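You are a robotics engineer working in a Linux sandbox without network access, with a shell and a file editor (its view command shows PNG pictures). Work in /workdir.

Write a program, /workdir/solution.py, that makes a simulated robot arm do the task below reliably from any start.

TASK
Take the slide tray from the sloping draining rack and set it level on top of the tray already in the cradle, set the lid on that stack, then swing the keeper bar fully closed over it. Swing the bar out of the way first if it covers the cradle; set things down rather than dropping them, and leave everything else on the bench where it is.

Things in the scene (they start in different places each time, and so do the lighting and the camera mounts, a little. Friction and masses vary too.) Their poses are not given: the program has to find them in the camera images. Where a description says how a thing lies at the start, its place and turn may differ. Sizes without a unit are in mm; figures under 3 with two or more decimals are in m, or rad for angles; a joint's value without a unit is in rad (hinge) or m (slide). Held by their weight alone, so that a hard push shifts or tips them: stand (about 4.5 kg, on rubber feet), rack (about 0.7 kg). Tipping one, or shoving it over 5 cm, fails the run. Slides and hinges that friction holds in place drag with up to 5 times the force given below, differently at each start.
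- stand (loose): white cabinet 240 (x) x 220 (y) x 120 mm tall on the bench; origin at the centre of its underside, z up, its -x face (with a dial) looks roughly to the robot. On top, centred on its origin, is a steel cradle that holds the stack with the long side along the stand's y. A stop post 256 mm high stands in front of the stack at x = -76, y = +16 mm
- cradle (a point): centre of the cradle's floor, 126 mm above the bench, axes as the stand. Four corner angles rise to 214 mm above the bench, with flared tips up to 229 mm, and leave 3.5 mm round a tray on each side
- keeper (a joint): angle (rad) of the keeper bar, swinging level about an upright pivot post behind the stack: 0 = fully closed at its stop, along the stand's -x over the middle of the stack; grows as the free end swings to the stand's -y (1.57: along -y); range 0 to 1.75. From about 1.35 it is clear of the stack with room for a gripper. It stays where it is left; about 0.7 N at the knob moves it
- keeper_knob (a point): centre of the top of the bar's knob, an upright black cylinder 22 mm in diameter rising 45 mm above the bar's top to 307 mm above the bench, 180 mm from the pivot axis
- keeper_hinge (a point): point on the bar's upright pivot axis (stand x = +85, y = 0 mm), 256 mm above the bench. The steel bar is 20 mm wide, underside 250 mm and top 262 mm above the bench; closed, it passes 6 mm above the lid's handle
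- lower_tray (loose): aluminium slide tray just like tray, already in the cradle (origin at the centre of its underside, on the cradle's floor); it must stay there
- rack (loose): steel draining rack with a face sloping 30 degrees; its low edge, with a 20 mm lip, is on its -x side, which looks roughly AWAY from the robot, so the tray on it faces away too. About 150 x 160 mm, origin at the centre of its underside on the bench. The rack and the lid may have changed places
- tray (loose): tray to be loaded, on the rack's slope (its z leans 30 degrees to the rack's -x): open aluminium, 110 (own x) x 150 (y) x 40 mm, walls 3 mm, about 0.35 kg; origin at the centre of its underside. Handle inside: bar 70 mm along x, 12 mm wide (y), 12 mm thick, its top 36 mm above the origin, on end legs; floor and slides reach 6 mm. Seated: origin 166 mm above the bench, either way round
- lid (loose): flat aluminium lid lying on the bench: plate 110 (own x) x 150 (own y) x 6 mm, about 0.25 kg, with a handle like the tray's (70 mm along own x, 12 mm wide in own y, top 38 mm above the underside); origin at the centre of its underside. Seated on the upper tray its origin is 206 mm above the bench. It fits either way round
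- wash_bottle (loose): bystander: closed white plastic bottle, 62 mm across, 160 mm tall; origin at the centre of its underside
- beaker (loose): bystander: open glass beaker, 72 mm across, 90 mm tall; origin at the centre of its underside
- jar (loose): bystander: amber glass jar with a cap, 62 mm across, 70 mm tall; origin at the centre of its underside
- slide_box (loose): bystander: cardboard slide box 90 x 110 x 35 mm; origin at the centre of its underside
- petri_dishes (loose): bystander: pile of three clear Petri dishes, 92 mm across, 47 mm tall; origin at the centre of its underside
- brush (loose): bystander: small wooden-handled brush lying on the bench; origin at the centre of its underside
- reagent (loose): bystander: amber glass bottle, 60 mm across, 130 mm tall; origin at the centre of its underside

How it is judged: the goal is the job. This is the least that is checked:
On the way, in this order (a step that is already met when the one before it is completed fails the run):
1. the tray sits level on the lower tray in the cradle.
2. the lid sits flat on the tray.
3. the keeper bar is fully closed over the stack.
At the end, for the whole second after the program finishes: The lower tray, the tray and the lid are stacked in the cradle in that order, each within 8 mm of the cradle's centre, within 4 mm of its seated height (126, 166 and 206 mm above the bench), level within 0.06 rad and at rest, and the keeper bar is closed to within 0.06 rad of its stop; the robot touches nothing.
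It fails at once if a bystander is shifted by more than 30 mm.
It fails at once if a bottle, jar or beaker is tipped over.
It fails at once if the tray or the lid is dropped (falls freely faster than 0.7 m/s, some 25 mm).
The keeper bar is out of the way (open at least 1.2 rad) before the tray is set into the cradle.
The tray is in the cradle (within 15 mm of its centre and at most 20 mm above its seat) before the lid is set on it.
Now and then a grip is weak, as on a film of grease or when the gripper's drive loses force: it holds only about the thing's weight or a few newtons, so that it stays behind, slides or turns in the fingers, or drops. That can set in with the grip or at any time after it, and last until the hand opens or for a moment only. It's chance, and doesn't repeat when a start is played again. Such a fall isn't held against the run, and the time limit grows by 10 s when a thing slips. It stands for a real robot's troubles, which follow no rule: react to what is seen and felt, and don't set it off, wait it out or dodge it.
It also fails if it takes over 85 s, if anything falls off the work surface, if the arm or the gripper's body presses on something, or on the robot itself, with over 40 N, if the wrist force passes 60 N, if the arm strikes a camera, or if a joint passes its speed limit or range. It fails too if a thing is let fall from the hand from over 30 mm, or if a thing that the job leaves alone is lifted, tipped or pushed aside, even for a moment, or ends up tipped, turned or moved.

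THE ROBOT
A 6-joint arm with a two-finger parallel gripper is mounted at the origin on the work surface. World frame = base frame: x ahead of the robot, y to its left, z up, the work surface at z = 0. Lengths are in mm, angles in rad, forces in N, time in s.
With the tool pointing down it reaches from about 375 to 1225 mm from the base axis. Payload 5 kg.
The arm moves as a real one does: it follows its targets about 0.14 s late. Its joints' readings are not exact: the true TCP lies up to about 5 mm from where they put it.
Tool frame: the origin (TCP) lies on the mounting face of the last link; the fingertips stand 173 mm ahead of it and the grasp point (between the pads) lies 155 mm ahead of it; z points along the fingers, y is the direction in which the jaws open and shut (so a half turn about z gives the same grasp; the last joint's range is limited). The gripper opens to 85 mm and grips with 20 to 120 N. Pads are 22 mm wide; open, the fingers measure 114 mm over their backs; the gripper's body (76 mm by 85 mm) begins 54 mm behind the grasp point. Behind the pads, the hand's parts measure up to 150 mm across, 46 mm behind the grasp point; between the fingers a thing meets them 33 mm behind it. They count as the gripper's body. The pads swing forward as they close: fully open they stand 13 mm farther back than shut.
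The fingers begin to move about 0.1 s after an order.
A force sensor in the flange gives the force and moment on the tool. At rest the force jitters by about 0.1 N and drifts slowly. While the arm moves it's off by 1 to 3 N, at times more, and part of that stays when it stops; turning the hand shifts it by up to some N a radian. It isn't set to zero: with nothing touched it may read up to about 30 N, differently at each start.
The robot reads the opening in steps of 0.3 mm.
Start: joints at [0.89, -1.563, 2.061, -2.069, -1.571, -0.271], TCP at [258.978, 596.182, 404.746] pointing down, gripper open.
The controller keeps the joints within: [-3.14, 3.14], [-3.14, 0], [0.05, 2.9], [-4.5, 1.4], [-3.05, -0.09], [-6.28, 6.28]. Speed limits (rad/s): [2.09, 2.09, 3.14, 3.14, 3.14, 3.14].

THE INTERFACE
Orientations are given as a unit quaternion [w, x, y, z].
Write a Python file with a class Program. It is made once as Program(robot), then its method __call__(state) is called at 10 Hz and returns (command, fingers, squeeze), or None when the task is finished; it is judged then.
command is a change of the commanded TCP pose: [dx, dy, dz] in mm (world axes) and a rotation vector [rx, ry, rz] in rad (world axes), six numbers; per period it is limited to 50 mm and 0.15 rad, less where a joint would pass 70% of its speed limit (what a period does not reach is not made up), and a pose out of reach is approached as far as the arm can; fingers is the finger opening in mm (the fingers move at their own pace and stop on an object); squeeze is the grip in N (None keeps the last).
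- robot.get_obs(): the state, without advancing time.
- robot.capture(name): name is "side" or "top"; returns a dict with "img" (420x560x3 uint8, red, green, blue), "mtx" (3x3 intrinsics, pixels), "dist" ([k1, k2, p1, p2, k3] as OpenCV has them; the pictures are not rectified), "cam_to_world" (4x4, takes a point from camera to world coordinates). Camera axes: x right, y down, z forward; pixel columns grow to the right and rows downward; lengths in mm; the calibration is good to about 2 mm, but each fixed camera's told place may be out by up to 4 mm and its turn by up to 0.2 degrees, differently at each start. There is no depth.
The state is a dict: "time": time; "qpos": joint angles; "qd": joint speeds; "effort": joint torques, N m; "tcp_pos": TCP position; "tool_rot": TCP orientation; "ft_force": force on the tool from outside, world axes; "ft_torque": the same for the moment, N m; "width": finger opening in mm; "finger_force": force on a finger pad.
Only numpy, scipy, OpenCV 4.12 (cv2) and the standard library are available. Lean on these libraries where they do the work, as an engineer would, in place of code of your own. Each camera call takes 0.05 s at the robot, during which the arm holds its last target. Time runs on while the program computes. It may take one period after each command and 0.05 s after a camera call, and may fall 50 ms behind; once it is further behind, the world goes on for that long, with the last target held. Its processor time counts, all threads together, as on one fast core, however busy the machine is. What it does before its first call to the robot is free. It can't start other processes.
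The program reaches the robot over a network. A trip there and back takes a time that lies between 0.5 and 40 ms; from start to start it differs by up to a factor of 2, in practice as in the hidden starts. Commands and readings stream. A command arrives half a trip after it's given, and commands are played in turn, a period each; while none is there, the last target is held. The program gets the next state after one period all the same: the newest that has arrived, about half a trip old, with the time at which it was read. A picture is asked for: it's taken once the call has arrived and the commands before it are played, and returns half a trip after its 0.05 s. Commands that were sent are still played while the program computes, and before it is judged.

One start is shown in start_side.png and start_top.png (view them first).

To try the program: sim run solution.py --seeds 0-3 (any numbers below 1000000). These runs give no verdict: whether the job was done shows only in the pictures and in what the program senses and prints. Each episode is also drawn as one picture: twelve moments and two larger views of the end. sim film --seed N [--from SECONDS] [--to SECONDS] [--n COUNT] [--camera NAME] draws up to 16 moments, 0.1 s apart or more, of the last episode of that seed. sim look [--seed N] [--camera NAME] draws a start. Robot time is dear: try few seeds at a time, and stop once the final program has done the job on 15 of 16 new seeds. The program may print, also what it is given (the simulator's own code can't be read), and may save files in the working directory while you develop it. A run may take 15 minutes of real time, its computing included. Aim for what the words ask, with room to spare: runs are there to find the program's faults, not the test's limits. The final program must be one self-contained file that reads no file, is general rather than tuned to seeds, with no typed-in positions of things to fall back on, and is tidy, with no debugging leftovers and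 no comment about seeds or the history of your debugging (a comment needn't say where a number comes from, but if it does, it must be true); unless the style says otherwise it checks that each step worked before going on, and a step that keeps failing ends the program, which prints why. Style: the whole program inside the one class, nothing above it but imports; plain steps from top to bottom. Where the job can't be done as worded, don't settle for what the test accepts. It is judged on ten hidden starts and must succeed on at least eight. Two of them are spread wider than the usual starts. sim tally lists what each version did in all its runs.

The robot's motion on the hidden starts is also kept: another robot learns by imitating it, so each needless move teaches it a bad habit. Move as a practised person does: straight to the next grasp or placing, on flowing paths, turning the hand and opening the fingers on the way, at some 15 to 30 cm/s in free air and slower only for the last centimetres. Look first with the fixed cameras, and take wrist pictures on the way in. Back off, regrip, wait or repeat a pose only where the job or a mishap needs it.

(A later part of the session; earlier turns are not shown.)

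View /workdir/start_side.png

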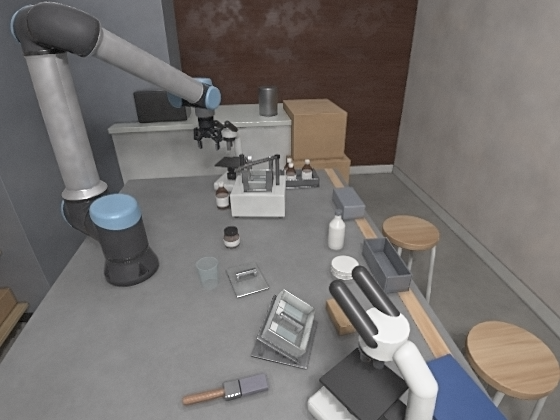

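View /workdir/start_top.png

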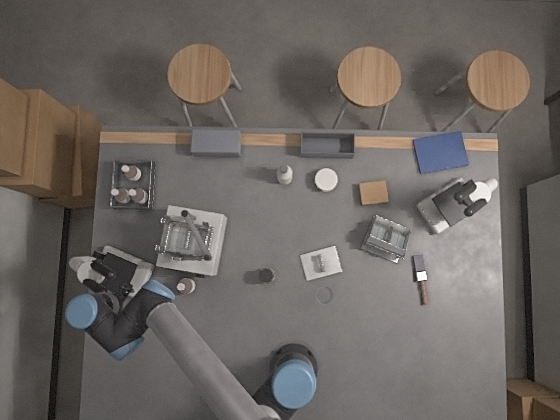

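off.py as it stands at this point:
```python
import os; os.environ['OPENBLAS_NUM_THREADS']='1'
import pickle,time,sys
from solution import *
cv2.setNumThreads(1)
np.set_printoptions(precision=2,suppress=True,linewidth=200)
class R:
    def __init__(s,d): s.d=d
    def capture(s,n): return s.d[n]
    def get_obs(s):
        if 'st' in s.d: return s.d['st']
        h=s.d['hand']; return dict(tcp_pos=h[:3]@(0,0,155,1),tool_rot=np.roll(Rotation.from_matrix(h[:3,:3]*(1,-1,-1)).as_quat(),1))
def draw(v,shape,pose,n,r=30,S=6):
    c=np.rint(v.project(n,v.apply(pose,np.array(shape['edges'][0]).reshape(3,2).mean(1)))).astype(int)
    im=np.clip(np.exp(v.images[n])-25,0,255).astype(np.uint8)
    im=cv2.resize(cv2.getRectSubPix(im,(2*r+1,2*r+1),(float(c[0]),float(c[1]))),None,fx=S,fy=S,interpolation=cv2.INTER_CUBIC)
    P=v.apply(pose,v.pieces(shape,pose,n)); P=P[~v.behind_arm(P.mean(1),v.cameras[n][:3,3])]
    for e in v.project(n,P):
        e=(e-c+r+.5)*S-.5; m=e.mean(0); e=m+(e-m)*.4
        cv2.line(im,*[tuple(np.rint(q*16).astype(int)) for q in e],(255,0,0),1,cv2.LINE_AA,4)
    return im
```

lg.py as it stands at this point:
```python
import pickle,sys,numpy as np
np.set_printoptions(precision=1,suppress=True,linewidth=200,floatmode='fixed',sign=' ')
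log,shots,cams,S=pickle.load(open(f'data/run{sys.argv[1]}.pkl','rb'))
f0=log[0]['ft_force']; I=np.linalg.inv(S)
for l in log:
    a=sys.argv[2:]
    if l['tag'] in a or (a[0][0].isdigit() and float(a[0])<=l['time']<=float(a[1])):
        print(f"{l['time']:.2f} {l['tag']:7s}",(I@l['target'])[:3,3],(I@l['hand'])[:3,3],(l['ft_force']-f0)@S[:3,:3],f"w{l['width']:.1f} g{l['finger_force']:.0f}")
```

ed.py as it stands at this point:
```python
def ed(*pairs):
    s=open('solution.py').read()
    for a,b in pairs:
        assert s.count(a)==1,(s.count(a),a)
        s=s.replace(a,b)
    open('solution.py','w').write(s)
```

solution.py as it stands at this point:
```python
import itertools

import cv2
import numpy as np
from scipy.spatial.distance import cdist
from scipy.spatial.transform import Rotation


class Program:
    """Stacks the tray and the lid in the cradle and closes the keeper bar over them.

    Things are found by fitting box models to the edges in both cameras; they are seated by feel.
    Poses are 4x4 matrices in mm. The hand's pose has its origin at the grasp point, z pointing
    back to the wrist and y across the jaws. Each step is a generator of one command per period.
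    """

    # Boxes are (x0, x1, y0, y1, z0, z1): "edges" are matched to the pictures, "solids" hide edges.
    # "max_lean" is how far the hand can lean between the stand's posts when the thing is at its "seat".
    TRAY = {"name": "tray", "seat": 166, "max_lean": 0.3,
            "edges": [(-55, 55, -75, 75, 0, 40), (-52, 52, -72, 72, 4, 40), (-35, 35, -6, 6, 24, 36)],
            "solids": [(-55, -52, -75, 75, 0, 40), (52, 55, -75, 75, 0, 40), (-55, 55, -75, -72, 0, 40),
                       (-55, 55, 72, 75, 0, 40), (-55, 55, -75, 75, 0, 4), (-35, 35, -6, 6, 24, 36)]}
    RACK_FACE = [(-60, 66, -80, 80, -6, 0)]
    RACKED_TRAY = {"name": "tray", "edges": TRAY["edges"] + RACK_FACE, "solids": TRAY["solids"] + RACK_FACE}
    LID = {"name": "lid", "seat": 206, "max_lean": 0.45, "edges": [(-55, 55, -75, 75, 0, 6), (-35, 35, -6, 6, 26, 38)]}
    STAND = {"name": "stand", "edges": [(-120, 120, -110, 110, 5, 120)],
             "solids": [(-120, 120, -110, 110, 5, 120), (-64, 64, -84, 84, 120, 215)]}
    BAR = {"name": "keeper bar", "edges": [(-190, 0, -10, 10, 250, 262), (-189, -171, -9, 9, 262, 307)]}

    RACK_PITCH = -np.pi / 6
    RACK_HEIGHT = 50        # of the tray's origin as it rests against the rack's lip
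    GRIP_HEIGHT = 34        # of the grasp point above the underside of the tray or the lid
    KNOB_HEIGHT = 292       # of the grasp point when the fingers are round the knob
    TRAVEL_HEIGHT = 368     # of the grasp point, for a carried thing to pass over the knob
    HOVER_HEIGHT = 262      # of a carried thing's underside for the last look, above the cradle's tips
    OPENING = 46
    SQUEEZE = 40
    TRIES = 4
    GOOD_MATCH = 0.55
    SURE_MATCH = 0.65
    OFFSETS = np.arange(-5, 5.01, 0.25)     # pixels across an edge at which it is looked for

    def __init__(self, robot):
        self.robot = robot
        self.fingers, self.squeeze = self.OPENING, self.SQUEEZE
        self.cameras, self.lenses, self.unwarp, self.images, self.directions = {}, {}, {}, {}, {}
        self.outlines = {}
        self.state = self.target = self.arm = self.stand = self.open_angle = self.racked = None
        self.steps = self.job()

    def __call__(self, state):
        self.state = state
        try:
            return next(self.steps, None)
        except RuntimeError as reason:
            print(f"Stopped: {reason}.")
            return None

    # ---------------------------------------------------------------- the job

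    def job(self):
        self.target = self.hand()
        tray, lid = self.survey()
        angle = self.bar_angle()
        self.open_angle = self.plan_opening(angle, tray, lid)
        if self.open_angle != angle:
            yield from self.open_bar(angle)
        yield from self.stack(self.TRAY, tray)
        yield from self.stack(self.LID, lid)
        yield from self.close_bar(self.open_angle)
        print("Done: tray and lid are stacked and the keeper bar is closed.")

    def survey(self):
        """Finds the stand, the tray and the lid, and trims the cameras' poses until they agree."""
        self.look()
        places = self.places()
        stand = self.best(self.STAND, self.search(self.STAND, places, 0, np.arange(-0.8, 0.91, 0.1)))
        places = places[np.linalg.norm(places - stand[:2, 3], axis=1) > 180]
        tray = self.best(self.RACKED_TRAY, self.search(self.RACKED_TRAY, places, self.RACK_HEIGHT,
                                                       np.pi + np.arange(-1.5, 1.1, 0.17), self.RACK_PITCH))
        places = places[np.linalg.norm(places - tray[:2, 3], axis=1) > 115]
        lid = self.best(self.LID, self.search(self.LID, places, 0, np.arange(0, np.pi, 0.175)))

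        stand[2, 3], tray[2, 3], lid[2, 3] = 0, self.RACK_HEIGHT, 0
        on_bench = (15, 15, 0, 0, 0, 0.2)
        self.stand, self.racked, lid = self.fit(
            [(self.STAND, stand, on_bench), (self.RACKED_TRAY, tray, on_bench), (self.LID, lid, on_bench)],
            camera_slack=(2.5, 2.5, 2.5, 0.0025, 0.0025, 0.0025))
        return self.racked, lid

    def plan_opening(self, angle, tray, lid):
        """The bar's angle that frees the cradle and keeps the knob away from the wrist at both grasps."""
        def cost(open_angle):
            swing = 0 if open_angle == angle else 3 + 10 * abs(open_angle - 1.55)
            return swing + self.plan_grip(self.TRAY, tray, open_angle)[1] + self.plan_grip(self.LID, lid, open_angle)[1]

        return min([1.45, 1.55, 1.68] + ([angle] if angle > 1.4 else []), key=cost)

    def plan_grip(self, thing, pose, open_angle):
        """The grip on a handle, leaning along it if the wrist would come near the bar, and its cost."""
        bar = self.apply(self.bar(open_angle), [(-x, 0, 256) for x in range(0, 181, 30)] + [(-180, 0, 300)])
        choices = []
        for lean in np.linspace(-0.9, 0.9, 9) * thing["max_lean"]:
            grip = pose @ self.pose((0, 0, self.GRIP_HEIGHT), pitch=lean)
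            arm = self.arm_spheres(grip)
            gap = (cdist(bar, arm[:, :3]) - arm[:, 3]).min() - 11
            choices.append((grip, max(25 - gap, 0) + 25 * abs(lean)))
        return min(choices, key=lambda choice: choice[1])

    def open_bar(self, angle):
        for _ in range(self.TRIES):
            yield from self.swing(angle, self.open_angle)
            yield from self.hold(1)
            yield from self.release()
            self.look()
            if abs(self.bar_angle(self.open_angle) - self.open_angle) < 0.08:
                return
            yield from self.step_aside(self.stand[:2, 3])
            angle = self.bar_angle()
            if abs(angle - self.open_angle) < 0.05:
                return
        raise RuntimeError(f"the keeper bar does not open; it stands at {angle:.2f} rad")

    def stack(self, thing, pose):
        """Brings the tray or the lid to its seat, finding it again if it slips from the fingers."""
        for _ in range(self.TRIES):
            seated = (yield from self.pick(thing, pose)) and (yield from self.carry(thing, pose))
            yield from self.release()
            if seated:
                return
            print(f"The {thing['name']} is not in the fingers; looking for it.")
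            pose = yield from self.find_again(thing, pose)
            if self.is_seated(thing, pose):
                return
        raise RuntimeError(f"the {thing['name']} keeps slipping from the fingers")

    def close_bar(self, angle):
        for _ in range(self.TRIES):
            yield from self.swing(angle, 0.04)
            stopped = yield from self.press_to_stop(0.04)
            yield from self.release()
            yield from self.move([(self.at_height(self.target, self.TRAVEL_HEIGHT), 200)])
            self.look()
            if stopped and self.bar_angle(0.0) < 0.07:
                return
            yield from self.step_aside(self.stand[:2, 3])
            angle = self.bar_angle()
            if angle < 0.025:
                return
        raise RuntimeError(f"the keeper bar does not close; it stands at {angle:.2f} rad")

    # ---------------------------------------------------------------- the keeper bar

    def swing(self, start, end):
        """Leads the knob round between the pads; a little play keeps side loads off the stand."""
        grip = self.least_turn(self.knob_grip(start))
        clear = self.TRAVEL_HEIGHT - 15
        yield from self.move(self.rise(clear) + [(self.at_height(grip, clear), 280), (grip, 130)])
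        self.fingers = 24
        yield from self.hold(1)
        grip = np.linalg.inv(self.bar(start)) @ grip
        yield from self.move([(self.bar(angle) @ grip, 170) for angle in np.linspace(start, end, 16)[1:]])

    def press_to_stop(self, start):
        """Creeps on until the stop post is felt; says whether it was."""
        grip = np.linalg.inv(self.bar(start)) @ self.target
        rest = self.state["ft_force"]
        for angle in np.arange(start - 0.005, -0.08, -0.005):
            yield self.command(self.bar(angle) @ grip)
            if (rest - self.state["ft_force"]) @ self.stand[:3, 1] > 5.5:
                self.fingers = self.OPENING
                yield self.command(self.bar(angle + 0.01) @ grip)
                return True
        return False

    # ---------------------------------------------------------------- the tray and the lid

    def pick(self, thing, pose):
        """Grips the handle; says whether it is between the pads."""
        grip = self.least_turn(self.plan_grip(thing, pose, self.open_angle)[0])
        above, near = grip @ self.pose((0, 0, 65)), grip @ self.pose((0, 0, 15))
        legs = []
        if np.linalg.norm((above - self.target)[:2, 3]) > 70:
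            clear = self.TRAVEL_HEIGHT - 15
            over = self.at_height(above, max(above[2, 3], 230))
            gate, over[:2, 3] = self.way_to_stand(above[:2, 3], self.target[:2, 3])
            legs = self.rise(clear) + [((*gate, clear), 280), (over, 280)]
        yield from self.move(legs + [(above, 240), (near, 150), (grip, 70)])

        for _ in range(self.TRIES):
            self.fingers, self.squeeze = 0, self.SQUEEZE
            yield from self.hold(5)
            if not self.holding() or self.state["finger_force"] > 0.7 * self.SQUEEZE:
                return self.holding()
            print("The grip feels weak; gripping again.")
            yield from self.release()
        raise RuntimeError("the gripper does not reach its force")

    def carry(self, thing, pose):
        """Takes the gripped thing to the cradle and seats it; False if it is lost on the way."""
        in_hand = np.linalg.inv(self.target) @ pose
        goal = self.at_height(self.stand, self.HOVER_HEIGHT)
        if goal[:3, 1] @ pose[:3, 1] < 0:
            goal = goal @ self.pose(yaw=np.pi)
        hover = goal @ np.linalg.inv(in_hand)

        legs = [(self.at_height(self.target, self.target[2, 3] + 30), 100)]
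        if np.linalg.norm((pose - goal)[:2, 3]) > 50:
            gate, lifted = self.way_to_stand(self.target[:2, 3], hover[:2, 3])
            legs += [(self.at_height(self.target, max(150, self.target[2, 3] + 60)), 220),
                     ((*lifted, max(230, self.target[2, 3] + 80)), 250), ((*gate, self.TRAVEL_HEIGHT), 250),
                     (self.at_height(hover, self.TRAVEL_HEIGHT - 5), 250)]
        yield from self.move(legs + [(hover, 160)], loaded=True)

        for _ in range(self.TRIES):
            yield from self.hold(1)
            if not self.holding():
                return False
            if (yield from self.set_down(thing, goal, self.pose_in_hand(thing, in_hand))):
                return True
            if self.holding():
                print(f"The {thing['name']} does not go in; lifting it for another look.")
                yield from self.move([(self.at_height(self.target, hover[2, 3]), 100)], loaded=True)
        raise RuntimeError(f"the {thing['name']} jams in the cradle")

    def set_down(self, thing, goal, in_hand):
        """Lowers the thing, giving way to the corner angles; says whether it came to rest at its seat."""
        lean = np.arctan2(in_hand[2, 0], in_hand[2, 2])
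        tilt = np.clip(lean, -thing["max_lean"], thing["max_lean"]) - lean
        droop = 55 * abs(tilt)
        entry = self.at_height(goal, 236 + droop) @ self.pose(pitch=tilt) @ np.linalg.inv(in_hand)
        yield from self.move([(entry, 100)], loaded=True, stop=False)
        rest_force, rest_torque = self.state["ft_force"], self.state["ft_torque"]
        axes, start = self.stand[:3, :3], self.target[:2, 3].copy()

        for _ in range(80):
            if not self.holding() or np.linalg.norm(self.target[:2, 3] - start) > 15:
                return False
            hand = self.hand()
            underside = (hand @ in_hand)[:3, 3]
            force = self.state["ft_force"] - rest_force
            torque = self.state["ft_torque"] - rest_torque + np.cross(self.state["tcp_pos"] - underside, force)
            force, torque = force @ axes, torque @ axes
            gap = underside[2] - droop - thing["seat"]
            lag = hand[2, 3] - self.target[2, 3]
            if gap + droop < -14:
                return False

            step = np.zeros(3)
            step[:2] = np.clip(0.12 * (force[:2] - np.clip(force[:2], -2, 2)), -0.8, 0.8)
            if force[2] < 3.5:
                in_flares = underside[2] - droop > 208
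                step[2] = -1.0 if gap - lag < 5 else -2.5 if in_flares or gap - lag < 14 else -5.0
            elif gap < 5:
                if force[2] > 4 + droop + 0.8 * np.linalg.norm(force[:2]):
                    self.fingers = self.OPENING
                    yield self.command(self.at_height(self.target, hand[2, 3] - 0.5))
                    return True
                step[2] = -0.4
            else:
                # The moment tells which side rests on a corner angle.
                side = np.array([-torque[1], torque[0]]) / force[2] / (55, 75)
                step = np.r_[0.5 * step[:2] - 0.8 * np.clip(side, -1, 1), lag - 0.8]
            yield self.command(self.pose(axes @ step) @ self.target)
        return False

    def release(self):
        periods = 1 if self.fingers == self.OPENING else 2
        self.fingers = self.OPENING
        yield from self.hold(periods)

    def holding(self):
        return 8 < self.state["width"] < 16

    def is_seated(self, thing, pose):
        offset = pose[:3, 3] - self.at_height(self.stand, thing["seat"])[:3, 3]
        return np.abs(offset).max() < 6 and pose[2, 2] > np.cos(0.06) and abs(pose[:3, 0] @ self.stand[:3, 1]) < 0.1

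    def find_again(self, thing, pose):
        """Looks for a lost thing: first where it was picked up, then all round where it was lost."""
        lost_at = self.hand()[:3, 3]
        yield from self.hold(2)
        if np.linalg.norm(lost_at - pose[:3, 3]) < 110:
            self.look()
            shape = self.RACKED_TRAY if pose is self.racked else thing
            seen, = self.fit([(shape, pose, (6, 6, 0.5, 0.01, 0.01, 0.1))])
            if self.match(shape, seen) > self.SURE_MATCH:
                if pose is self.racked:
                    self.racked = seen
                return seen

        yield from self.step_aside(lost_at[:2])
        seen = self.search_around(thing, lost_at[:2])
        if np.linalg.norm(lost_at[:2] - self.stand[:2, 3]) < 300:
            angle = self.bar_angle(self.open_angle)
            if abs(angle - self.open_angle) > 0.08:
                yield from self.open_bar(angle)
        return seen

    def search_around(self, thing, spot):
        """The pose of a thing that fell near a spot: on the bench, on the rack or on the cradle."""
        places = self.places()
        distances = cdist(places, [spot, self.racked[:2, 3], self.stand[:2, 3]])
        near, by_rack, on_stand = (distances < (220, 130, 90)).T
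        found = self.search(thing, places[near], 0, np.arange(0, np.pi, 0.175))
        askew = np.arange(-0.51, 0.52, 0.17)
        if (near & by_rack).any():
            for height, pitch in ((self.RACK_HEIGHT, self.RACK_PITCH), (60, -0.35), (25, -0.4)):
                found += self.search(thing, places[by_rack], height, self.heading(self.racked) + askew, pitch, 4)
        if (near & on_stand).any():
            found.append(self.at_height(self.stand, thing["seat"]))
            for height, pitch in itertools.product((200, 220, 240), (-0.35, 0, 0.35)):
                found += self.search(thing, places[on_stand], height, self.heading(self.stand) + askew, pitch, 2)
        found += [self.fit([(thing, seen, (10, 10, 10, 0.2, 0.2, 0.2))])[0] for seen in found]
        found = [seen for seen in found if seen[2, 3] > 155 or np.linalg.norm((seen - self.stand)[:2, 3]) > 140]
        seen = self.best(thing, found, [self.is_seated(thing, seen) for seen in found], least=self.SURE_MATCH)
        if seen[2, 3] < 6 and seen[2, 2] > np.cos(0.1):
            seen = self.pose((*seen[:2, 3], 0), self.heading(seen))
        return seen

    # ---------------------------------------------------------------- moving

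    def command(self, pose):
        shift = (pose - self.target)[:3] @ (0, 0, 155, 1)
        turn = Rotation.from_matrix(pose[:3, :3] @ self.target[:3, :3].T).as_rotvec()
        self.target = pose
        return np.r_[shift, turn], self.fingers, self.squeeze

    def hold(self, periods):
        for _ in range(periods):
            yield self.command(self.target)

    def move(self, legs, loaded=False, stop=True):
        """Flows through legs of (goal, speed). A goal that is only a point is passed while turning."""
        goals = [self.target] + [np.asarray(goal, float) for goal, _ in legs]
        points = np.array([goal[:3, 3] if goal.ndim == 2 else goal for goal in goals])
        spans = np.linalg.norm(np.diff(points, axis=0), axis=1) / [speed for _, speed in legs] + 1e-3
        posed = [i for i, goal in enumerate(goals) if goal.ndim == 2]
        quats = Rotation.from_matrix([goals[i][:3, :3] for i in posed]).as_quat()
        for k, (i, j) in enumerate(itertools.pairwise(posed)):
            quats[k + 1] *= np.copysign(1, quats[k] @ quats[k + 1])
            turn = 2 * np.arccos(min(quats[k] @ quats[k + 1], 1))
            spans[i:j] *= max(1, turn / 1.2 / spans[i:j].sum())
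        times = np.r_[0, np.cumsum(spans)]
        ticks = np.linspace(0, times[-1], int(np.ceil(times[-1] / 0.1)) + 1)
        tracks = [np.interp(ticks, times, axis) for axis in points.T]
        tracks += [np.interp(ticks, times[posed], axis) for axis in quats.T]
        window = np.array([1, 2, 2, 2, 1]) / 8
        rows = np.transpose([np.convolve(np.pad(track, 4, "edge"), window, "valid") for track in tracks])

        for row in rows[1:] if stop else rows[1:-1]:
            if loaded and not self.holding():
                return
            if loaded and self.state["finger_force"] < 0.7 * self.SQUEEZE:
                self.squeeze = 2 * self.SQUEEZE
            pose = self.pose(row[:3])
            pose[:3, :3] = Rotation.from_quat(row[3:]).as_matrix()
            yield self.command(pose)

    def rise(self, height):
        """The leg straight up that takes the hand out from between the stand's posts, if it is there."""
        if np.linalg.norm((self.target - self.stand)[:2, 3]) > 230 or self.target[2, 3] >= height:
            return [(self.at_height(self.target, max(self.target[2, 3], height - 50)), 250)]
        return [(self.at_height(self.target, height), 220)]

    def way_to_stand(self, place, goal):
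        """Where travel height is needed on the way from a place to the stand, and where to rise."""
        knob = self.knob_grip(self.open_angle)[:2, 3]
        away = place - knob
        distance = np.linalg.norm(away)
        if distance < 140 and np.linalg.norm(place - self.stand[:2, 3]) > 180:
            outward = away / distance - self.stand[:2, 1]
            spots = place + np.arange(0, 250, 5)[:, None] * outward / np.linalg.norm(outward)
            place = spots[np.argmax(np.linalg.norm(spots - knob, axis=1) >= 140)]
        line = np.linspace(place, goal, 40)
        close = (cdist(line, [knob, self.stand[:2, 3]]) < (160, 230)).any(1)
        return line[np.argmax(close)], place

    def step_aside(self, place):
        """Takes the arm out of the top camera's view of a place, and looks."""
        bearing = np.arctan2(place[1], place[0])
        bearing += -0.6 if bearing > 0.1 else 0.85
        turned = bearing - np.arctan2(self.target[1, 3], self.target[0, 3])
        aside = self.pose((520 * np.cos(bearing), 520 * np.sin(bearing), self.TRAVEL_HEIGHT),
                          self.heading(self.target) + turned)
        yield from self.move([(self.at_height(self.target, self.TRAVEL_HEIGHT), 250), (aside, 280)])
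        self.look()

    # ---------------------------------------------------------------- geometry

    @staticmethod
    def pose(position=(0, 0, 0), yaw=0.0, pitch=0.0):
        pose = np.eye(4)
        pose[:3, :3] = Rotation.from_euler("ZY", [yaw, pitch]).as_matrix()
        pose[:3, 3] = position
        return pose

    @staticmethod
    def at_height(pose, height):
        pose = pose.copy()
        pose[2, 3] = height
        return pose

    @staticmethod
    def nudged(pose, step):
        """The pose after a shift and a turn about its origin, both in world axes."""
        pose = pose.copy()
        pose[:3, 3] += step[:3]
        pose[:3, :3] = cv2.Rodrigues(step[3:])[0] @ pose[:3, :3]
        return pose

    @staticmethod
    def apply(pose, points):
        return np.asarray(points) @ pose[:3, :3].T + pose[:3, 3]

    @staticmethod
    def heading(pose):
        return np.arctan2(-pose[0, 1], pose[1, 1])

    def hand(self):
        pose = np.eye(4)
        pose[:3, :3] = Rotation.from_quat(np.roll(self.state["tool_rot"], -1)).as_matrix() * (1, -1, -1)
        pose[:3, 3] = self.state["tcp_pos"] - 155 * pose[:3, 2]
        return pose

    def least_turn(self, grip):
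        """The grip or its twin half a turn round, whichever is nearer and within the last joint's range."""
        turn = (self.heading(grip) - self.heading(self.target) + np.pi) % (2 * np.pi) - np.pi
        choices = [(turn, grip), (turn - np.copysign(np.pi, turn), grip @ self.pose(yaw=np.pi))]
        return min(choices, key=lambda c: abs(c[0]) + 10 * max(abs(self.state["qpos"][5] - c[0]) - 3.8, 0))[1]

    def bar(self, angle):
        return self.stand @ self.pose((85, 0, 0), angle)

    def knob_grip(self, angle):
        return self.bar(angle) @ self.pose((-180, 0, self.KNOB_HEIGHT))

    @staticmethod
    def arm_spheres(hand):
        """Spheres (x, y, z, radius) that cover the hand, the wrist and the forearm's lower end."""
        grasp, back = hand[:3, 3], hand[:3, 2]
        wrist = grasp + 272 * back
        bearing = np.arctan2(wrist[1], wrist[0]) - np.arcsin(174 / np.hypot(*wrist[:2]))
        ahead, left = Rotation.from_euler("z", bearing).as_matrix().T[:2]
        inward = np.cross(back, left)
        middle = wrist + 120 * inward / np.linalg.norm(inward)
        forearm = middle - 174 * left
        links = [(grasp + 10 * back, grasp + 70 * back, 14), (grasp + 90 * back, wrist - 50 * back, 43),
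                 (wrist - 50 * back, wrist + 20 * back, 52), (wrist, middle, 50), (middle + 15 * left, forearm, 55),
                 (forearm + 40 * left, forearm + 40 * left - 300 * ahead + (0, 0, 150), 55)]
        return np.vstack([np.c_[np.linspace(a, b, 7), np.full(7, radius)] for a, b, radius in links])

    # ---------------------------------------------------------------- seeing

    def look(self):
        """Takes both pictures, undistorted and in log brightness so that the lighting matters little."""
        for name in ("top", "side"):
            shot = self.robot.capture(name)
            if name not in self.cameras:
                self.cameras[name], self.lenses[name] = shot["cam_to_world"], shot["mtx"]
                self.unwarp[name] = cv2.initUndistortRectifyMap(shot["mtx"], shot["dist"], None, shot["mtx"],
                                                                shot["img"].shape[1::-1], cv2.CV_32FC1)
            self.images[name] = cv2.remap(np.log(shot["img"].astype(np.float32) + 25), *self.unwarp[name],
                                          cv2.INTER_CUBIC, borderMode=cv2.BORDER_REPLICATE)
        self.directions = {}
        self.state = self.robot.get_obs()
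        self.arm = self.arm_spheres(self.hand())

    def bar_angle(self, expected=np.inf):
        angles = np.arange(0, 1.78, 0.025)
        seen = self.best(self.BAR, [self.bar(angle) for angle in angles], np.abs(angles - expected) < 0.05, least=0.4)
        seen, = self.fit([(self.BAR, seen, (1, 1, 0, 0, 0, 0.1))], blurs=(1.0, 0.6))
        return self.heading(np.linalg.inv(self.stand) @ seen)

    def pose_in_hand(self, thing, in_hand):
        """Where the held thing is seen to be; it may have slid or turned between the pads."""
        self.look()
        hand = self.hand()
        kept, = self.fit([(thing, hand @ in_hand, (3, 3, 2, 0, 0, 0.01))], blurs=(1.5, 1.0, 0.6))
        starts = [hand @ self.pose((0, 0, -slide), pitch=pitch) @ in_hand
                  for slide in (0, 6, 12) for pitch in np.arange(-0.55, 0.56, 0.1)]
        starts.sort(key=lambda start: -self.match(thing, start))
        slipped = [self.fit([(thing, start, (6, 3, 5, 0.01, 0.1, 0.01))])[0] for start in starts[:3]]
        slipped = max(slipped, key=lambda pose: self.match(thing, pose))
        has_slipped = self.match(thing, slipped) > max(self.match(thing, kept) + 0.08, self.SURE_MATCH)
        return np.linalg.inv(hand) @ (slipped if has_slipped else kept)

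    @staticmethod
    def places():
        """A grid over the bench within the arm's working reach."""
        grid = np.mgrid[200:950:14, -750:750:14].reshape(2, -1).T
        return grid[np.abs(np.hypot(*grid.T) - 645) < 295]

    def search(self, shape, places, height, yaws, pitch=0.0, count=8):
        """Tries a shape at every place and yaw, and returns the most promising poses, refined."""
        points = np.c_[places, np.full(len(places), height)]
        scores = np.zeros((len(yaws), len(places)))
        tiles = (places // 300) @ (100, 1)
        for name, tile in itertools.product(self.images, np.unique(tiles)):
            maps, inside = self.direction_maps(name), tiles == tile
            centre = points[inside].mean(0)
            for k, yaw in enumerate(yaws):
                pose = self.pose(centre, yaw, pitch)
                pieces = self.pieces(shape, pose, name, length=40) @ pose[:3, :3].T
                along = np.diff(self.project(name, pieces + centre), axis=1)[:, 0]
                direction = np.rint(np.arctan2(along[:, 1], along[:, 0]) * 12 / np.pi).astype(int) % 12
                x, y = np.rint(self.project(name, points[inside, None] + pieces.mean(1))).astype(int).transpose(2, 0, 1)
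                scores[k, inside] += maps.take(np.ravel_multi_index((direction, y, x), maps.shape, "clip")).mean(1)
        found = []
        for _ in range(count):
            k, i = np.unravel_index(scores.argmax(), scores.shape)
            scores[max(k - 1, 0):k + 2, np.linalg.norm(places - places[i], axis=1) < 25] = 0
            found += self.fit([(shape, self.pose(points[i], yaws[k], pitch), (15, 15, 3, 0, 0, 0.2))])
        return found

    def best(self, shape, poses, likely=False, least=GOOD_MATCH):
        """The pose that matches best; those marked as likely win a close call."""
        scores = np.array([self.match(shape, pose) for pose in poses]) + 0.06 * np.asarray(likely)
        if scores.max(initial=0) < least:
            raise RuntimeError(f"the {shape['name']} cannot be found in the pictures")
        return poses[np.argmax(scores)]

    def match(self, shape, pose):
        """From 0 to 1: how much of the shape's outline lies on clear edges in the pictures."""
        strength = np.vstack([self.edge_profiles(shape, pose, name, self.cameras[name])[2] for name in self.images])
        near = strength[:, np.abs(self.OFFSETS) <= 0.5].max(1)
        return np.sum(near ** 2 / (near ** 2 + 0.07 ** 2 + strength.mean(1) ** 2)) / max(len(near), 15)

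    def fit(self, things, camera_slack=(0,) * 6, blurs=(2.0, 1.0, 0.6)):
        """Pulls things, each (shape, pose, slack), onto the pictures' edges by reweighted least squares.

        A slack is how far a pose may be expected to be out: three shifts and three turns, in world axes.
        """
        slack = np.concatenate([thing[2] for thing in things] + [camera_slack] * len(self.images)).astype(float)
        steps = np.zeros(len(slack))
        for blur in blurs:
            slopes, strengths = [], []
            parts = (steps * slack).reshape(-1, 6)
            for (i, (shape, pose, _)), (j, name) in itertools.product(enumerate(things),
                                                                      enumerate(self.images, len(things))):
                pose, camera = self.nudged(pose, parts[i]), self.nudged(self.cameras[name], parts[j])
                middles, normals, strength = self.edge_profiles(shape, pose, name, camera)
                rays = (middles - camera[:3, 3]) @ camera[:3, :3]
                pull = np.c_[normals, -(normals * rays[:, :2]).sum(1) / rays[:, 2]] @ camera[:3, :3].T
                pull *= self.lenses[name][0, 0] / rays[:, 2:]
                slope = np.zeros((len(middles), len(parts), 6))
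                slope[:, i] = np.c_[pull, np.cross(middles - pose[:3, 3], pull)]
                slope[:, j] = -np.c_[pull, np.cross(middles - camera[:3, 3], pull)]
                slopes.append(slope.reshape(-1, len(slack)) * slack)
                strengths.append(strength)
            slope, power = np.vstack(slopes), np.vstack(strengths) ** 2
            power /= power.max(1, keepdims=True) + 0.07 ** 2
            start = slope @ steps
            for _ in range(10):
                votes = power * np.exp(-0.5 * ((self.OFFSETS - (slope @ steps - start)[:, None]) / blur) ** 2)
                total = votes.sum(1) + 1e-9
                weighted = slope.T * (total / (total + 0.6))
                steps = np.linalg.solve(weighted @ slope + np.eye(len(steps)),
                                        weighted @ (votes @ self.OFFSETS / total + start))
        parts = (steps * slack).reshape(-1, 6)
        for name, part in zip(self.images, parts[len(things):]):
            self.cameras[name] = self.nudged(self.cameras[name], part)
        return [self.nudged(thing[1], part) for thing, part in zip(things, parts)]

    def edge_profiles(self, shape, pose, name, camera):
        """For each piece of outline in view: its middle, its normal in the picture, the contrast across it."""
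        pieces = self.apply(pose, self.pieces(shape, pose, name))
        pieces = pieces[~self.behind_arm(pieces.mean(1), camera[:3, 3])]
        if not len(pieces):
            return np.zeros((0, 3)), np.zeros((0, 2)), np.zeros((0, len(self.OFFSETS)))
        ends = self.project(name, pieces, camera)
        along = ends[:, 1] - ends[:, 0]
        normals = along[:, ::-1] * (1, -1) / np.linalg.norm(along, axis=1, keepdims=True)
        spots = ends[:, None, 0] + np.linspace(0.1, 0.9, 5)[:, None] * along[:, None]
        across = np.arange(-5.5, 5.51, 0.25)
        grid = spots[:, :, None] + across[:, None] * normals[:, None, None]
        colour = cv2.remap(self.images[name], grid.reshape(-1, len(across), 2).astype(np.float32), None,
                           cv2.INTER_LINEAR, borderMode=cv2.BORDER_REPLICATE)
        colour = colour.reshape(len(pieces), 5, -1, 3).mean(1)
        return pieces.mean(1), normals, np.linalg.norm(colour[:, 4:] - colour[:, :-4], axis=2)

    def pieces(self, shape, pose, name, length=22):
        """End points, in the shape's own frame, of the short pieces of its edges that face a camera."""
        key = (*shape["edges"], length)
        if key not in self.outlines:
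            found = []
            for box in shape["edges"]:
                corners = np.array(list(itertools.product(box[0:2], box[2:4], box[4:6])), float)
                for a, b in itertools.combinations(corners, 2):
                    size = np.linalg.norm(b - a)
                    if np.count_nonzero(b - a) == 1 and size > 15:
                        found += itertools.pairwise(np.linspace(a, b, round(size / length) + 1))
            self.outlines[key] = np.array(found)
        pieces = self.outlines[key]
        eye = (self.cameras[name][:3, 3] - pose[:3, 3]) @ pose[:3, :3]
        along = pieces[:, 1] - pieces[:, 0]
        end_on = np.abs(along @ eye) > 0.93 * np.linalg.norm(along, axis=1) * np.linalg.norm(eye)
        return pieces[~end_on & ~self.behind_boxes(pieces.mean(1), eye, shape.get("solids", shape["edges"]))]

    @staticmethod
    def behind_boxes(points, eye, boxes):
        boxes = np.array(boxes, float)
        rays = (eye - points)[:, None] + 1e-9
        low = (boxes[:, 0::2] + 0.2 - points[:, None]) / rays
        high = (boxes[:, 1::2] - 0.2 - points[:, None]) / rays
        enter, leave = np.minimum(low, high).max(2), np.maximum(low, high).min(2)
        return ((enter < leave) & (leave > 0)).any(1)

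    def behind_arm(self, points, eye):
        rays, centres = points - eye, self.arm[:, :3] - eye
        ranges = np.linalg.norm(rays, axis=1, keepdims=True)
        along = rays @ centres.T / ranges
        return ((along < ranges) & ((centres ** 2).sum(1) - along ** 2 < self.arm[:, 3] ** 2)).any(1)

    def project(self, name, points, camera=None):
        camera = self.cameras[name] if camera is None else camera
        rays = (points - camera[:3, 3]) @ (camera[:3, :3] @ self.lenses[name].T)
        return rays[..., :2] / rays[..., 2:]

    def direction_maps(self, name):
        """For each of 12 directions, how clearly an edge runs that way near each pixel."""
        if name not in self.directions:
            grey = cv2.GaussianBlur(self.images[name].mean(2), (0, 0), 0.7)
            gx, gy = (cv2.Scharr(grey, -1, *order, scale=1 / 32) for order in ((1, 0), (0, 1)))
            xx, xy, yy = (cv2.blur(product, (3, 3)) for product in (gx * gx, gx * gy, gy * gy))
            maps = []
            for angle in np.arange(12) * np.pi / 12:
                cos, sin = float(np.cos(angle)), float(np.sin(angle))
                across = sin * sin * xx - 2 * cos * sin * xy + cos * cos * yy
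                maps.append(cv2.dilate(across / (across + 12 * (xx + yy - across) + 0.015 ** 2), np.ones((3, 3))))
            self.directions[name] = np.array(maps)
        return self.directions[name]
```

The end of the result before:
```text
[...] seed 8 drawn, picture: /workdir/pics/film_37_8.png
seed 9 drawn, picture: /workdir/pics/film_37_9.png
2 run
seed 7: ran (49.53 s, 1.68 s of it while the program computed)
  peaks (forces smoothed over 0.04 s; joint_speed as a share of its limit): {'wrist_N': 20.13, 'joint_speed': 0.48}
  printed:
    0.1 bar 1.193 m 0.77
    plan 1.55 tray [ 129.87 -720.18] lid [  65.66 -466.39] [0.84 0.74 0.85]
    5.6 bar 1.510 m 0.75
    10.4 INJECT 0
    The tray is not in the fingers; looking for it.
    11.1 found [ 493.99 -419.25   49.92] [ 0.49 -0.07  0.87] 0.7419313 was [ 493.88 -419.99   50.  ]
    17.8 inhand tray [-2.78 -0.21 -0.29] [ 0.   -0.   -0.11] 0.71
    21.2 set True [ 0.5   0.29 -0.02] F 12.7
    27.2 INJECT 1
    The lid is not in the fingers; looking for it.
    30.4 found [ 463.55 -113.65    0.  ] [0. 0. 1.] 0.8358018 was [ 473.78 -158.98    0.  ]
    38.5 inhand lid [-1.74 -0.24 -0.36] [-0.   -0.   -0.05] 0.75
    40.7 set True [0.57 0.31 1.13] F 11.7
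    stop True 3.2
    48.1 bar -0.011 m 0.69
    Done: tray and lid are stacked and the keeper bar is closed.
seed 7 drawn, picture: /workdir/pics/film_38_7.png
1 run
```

```bash
cd /workdir; cp data/run8.pkl data/run908.pkl; cp data/run9.pkl data/run909.pkl; cat > t9.py <<'E'
from off import *
rows=[]
for i in (908,909):
    log,shots,cams,S=pickle.load(open(f'data/run{i}.pkl','rb')); v=Program(R(shots[0])); v.survey()
    for d in [shots[0]]+[d for d in shots if d['tag']=='find' and d['hand'][2,3]>300]:
        v.robot=R(d); v.look()
        for th in v.TRAY,v.LID:
            p=v.at_height(S,th['seat']); q,=v.fit([(th,p,(2,2,1,0,0,.01))],blurs=(1,.6)); print(i,th['name'],round(v.match(th,p),2),round(v.match(th,q),2),(q-p)[:3,3],end=' | ')
        p=v.at_height(S,126); q,=v.fit([(v.TRAY,p,(2,2,1,0,0,.01))],blurs=(1,.6)); print('lower',round(v.match(v.TRAY,q),2))
        rows.append(np.hstack([draw(v,v.TRAY,v.at_height(S,166),n,30,7) for n in('top','side')]))
rows=rows[:2]+rows[3:7]
cv2.imwrite('pics/h.png',np.hstack([np.vstack(rows[:3]),np.vstack(rows[3:])])[...,::-1])
E
python3 t9.py; python3 lg.py 909 28 32 | awk 'NR%3==0'
```

View /workdir/pics/h.png

```text
908 tray 0.57 0.59 [-2.35 -0.77  0.4 ] | 908 lid 0.57 0.6 [-2.95  0.3   0.23] | lower 0.6
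908 tray 0.65 0.66 [-1.94 -0.04  0.15] | 908 lid 0.66 0.69 [-1.5   1.19  0.16] | lower 0.62
908 tray 0.64 0.67 [-2.06  0.19  0.56] | 908 lid 0.67 0.69 [-1.55  1.07  0.2 ] | lower 0.62
908 tray 0.63 0.63 [0.81 0.23 0.41] | 908 lid 0.76 0.76 [ 0.35 -0.86  0.16] | lower 0.51
909 tray 0.6 0.63 [ 0.34 -2.89  0.16] | 909 lid 0.59 0.65 [ 0.89 -4.69 -0.19] | lower 0.66
909 tray 0.64 0.64 [1.   0.5  0.18] | 909 lid 0.68 0.68 [ 0.77 -0.29  0.06] | lower 0.59
909 tray 0.61 0.64 [0.54 1.76 1.12] | 909 lid 0.77 0.79 [0.7  1.18 0.59] | lower 0.49
28.26 set_down [  3.1  -0.2 248.9] [  3.0  -0.2 254.8] [-2.7  3.9 -3.0] w10.3 g40
28.56 set_down [  3.1  -0.2 241.4] [  3.0  -0.2 247.3] [-2.9  4.4 -3.3] w10.3 g40
28.86 set_down [  3.1  -0.2 228.9] [  3.1  -0.2 239.7] [-3.1  4.1 -2.5] w10.3 g40
29.16 set_down [   3.1    0.0  225.2] [  3.1  -0.2 226.0] [-3.8  4.4  0.7] w10.3 g40
29.46 set_down [   2.1    0.0  221.8] [  2.8  -0.0 222.6] [-4.1  4.6  1.9] w10.3 g40
29.76 set_down [  1.9  -0.1 221.2] [   2.5    0.1  222.0] [-5.3  3.8  4.8] w10.3 g41
30.06 set_down [   1.5    0.0  220.8] [  1.9  -0.0 221.6] [-2.9  4.3  4.0] w10.3 g41
30.36 set_down [   0.5    0.0  220.4] [   1.9    0.1  221.2] [-5.6  4.1  6.4] w10.3 g41
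30.66 set_down [   1.5    0.0  220.1] [   1.1    0.1  220.9] [-2.1  3.9  4.5] w10.3 g41
30.96 set_down [   0.2    0.1  219.8] [   1.6    0.0  220.6] [-4.4  4.9  7.0] w10.3 g41
31.26 set_down [   0.5    0.0  219.5] [   1.1    0.2  220.3] [-5.4  3.1  7.0] w10.3 g41
31.56 set_down [   0.6    0.3  219.2] [   0.7    0.1  220.0] [-2.6  4.4  5.0] w10.3 g41
31.86 set_down [ -0.9   0.1 219.0] [   0.8    0.3  219.8] [-5.6  3.8  7.2] w10.3 g41
```

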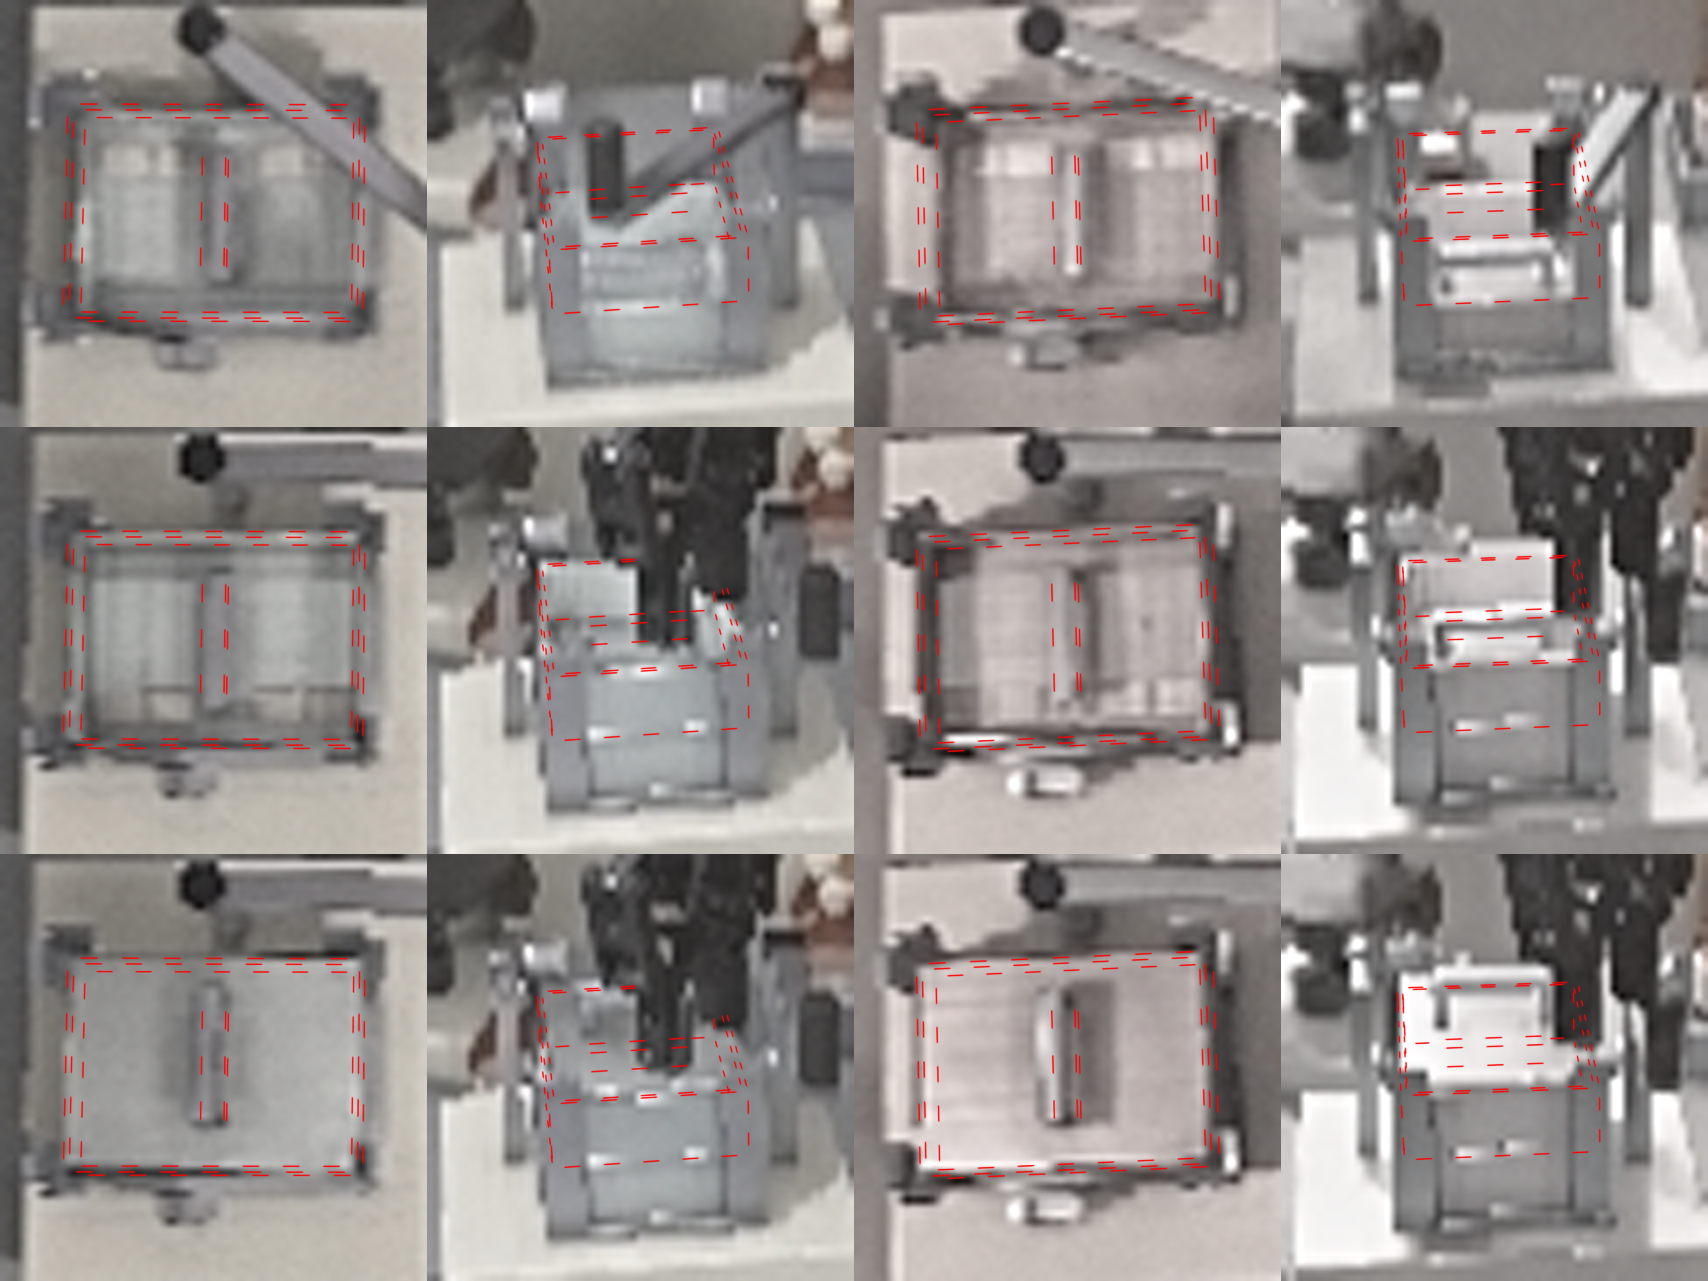

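```bash
cd /workdir; python3 - <<'E'
from ed import ed
ed(('''        """Takes the arm out of the top camera's view of a place, and looks."""
        bearing = np.arctan2(place[1], place[0])
        bearing += -0.6 if bearing > 0.1 else 0.85
''','''        """Takes the arm out of the cameras' view of a place, and looks."""
        bearing = np.arctan2(place[1], place[0])
        bearing, reach = (bearing - 0.55, 660) if bearing > 0.1 else (bearing + 0.85, 520)
'''),
('(520 * np.cos(bearing), 520 * np.sin(bearing)','(reach * np.cos(bearing), reach * np.sin(bearing)'),
('''        seen = self.best(thing, found, [self.is_seated(thing, seen) for seen in found], least=self.SURE_MATCH)
''','''        if np.linalg.norm(spot - self.stand[:2, 3]) < 20:
            bonus = [0.12 * self.is_seated(thing, seen) for seen in found]
        else:
            bonus = [0.06 * (seen[2, 3] < 6) for seen in found]
        seen = self.best(thing, found, bonus, least=self.SURE_MATCH)
'''),
('''likely=False, least=GOOD_MATCH):
        """The pose that matches best; those marked as likely win a close call."""''','''bonus=0.0, least=GOOD_MATCH):
        """The pose that matches best; a bonus lets the likelier ones win a close call."""'''),
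('0.06 * np.asarray(likely)','bonus'),
('''        seen = self.best(self.BAR, [self.bar(angle) for angle in angles], np.abs(angles - expected) < 0.05, least=0.4)
''','''        bonus = 0.06 * (np.abs(angles - expected) < 0.05)
        seen = self.best(self.BAR, [self.bar(angle) for angle in angles], bonus, least=0.4)
'''),
('''
        for _ in range(80):
            if not self.holding() or np''','''
        blocked = 0
        for _ in range(80):
            if not self.holding() or blocked > 25 or np'''),
('''lag - 0.8]
''','''lag - 0.8]
                blocked += 1
'''),
('for slide in (0, 6, 12) for pitch in np.arange(-0.55, 0.56, 0.1)','for slide in (0, 6, 12, 17) for pitch in np.arange(-0.5, 0.51, 0.1)'))
E
cat > t10.py <<'E'
from off import *
for i in (1,2,3,6,14,15,7,8):
    log,shots,cams,S=pickle.load(open(f'data/run{i}.pkl','rb')); v=Program(R(shots[0])); v.look(); v.cameras=dict(cams); v.stand=S
    for d in shots:
        if 'th' not in d: continue
        th=v.TRAY if d['th']=='tray' else v.LID; v.robot=R(d); calls=[]
        v.match=lambda a,b:(calls.append(Program.match(v,a,b)),calls[-1])[1]
        ref=v.pose_in_hand(th,d['ih']); o=f"{i} {d['th']:4s} {calls[-2]:.2f}/{calls[-1]:.2f} |"
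        for x,sl,p in((0,7,0),(0,14,0),(0,0,.12),(0,3,.3),(5,9,-.48),(7,10,0)):
            r=v.pose_in_hand(th,np.linalg.inv(v.pose((x,0,-sl),pitch=p))@d['ih']); e=np.linalg.inv(ref)@r
            o+=f" {calls[-2]:.2f}/{calls[-1]:.2f} x{e[0,3]:3.0f} z{e[2,3]:3.0f} p{e[0,2]:5.2f}|"
        print(o)
E
python3 t10.py
```

```text
1 tray 0.73/0.71 | 0.73/0.66 x  0 z  5 p 0.00| 0.73/0.58 x  2 z  0 p-0.07| 0.73/0.71 x -6 z  2 p 0.12| 0.73/0.64 x  2 z  0 p-0.06| 0.73/0.58 x  2 z  0 p-0.07| 0.70/0.61 x -4 z  3 p 0.12|
1 lid  0.63/0.64 | 0.63/0.68 x -1 z  6 p 0.00| 0.63/0.56 x -1 z 12 p 0.00| 0.63/0.62 x  1 z -0 p-0.12| 0.66/0.46 x -2 z  4 p 0.04| 0.68/0.44 x -2 z  5 p-0.05| 0.65/0.60 x -4 z  9 p-0.00|
2 tray 0.75/0.75 | 0.75/0.68 x -1 z  6 p 0.00| 0.75/0.60 x -1 z -1 p 0.02| 0.75/0.73 x -4 z  0 p 0.12| 0.75/0.62 x -1 z -1 p 0.02| 0.76/0.63 x -0 z -2 p 0.02| 0.76/0.67 x  1 z -1 p-0.01|
2 lid  0.86/0.86 | 0.86/0.76 x -0 z -0 p-0.00| 0.86/0.70 x -0 z -1 p-0.00| 0.86/0.81 x -1 z  0 p 0.12| 0.86/0.57 x -0 z -1 p-0.00| 0.86/0.37 x  0 z -1 p 0.00| 0.83/0.74 x -0 z -1 p 0.06|
3 tray 0.74/0.68 | 0.74/0.68 x  0 z  5 p-0.00| 0.74/0.61 x -2 z -1 p 0.09| 0.73/0.66 x  4 z  0 p-0.12| 0.74/0.61 x -2 z -1 p 0.09| 0.73/0.52 x -2 z -1 p 0.09| 0.73/0.65 x -1 z  7 p-0.00|
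3 lid  0.68/0.68 | 0.68/0.60 x -0 z  5 p 0.00| 0.68/0.44 x -0 z  0 p 0.02| 0.68/0.63 x -2 z  1 p 0.12| 0.68/0.45 x  0 z -1 p 0.02| 0.67/0.50 x  1 z  1 p 0.03| 0.66/0.46 x  1 z -0 p 0.06|
6 tray 0.77/0.72 | 0.77/0.69 x  0 z  5 p-0.00| 0.76/0.62 x -1 z -0 p 0.05| 0.77/0.72 x -3 z  0 p 0.12| 0.77/0.52 x -1 z  1 p 0.05| 0.77/0.57 x -1 z -0 p 0.06| 0.77/0.67 x -0 z  0 p 0.04|
6 lid  0.64/0.59 | 0.64/0.61 x  0 z  7 p-0.00| 0.64/0.52 x  1 z 12 p-0.00| 0.61/0.61 x -2 z -1 p 0.12| 0.63/0.56 x -4 z  5 p 0.30| 0.63/0.46 x 18 z 13 p-0.46| 0.60/0.57 x  4 z  9 p 0.00|
14 tray 0.72/0.72 | 0.72/0.72 x  1 z  6 p-0.00| 0.72/0.71 x  1 z  9 p-0.00| 0.72/0.69 x  3 z  1 p-0.12| 0.72/0.52 x -2 z  2 p 0.09| 0.72/0.57 x -2 z  1 p 0.09| 0.72/0.72 x -0 z  7 p-0.00|
14 lid  0.79/0.76 | 0.79/0.79 x  1 z  4 p 0.00| 0.79/0.70 x  1 z  2 p-0.05| 0.79/0.76 x  2 z  0 p-0.12| 0.79/0.55 x  1 z  2 p-0.05| 0.78/0.50 x  0 z  2 p-0.01| 0.78/0.77 x -1 z  6 p 0.00|
15 tray 0.76/0.75 | 0.76/0.73 x -1 z  3 p-0.00| 0.76/0.68 x -2 z  7 p-0.00| 0.76/0.74 x -3 z  1 p 0.12| 0.76/0.49 x -1 z  1 p 0.03| 0.76/0.61 x  0 z  0 p 0.00| 0.76/0.72 x -1 z  4 p-0.00|
15 lid  0.77/0.76 | 0.77/0.76 x  1 z  5 p 0.00| 0.77/0.73 x  1 z 10 p 0.00| 0.78/0.77 x  1 z -1 p-0.12| 0.77/0.57 x -1 z  2 p 0.05| 0.78/0.50 x -1 z -1 p 0.03| 0.78/0.77 x -1 z  5 p-0.00|
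7 tray 0.73/0.71 | 0.73/0.71 x -1 z  4 p-0.00| 0.73/0.67 x -2 z  8 p-0.00| 0.73/0.71 x -2 z  1 p 0.12| 0.73/0.62 x -1 z  0 p 0.05| 0.73/0.58 x -0 z -0 p 0.06| 0.72/0.69 x  0 z  5 p-0.00|
7 lid  0.75/0.75 | 0.75/0.71 x  1 z  5 p 0.00| 0.75/0.43 x -0 z -1 p 0.03| 0.75/0.72 x  1 z  0 p-0.12| 0.75/0.54 x -0 z -1 p 0.03| 0.76/0.51 x -2 z -1 p 0.02| 0.75/0.64 x -1 z -1 p 0.03|
8 tray 0.77/0.76 | 0.77/0.76 x  0 z  3 p-0.00| 0.77/0.71 x  0 z  6 p-0.00| 0.76/0.71 x  3 z -0 p-0.12| 0.77/0.55 x -0 z  0 p 0.02| 0.77/0.59 x -0 z  0 p 0.02| 0.76/0.76 x -1 z  4 p-0.00|
8 lid  0.72/0.73 | 0.72/0.69 x  1 z  5 p-0.00| 0.72/0.62 x -0 z  1 p 0.03| 0.73/0.72 x  0 z  0 p-0.12| 0.72/0.60 x -0 z  1 p-0.01| 0.73/0.56 x -1 z -1 p-0.02| 0.74/0.67 x -1 z  8 p-0.00|
```

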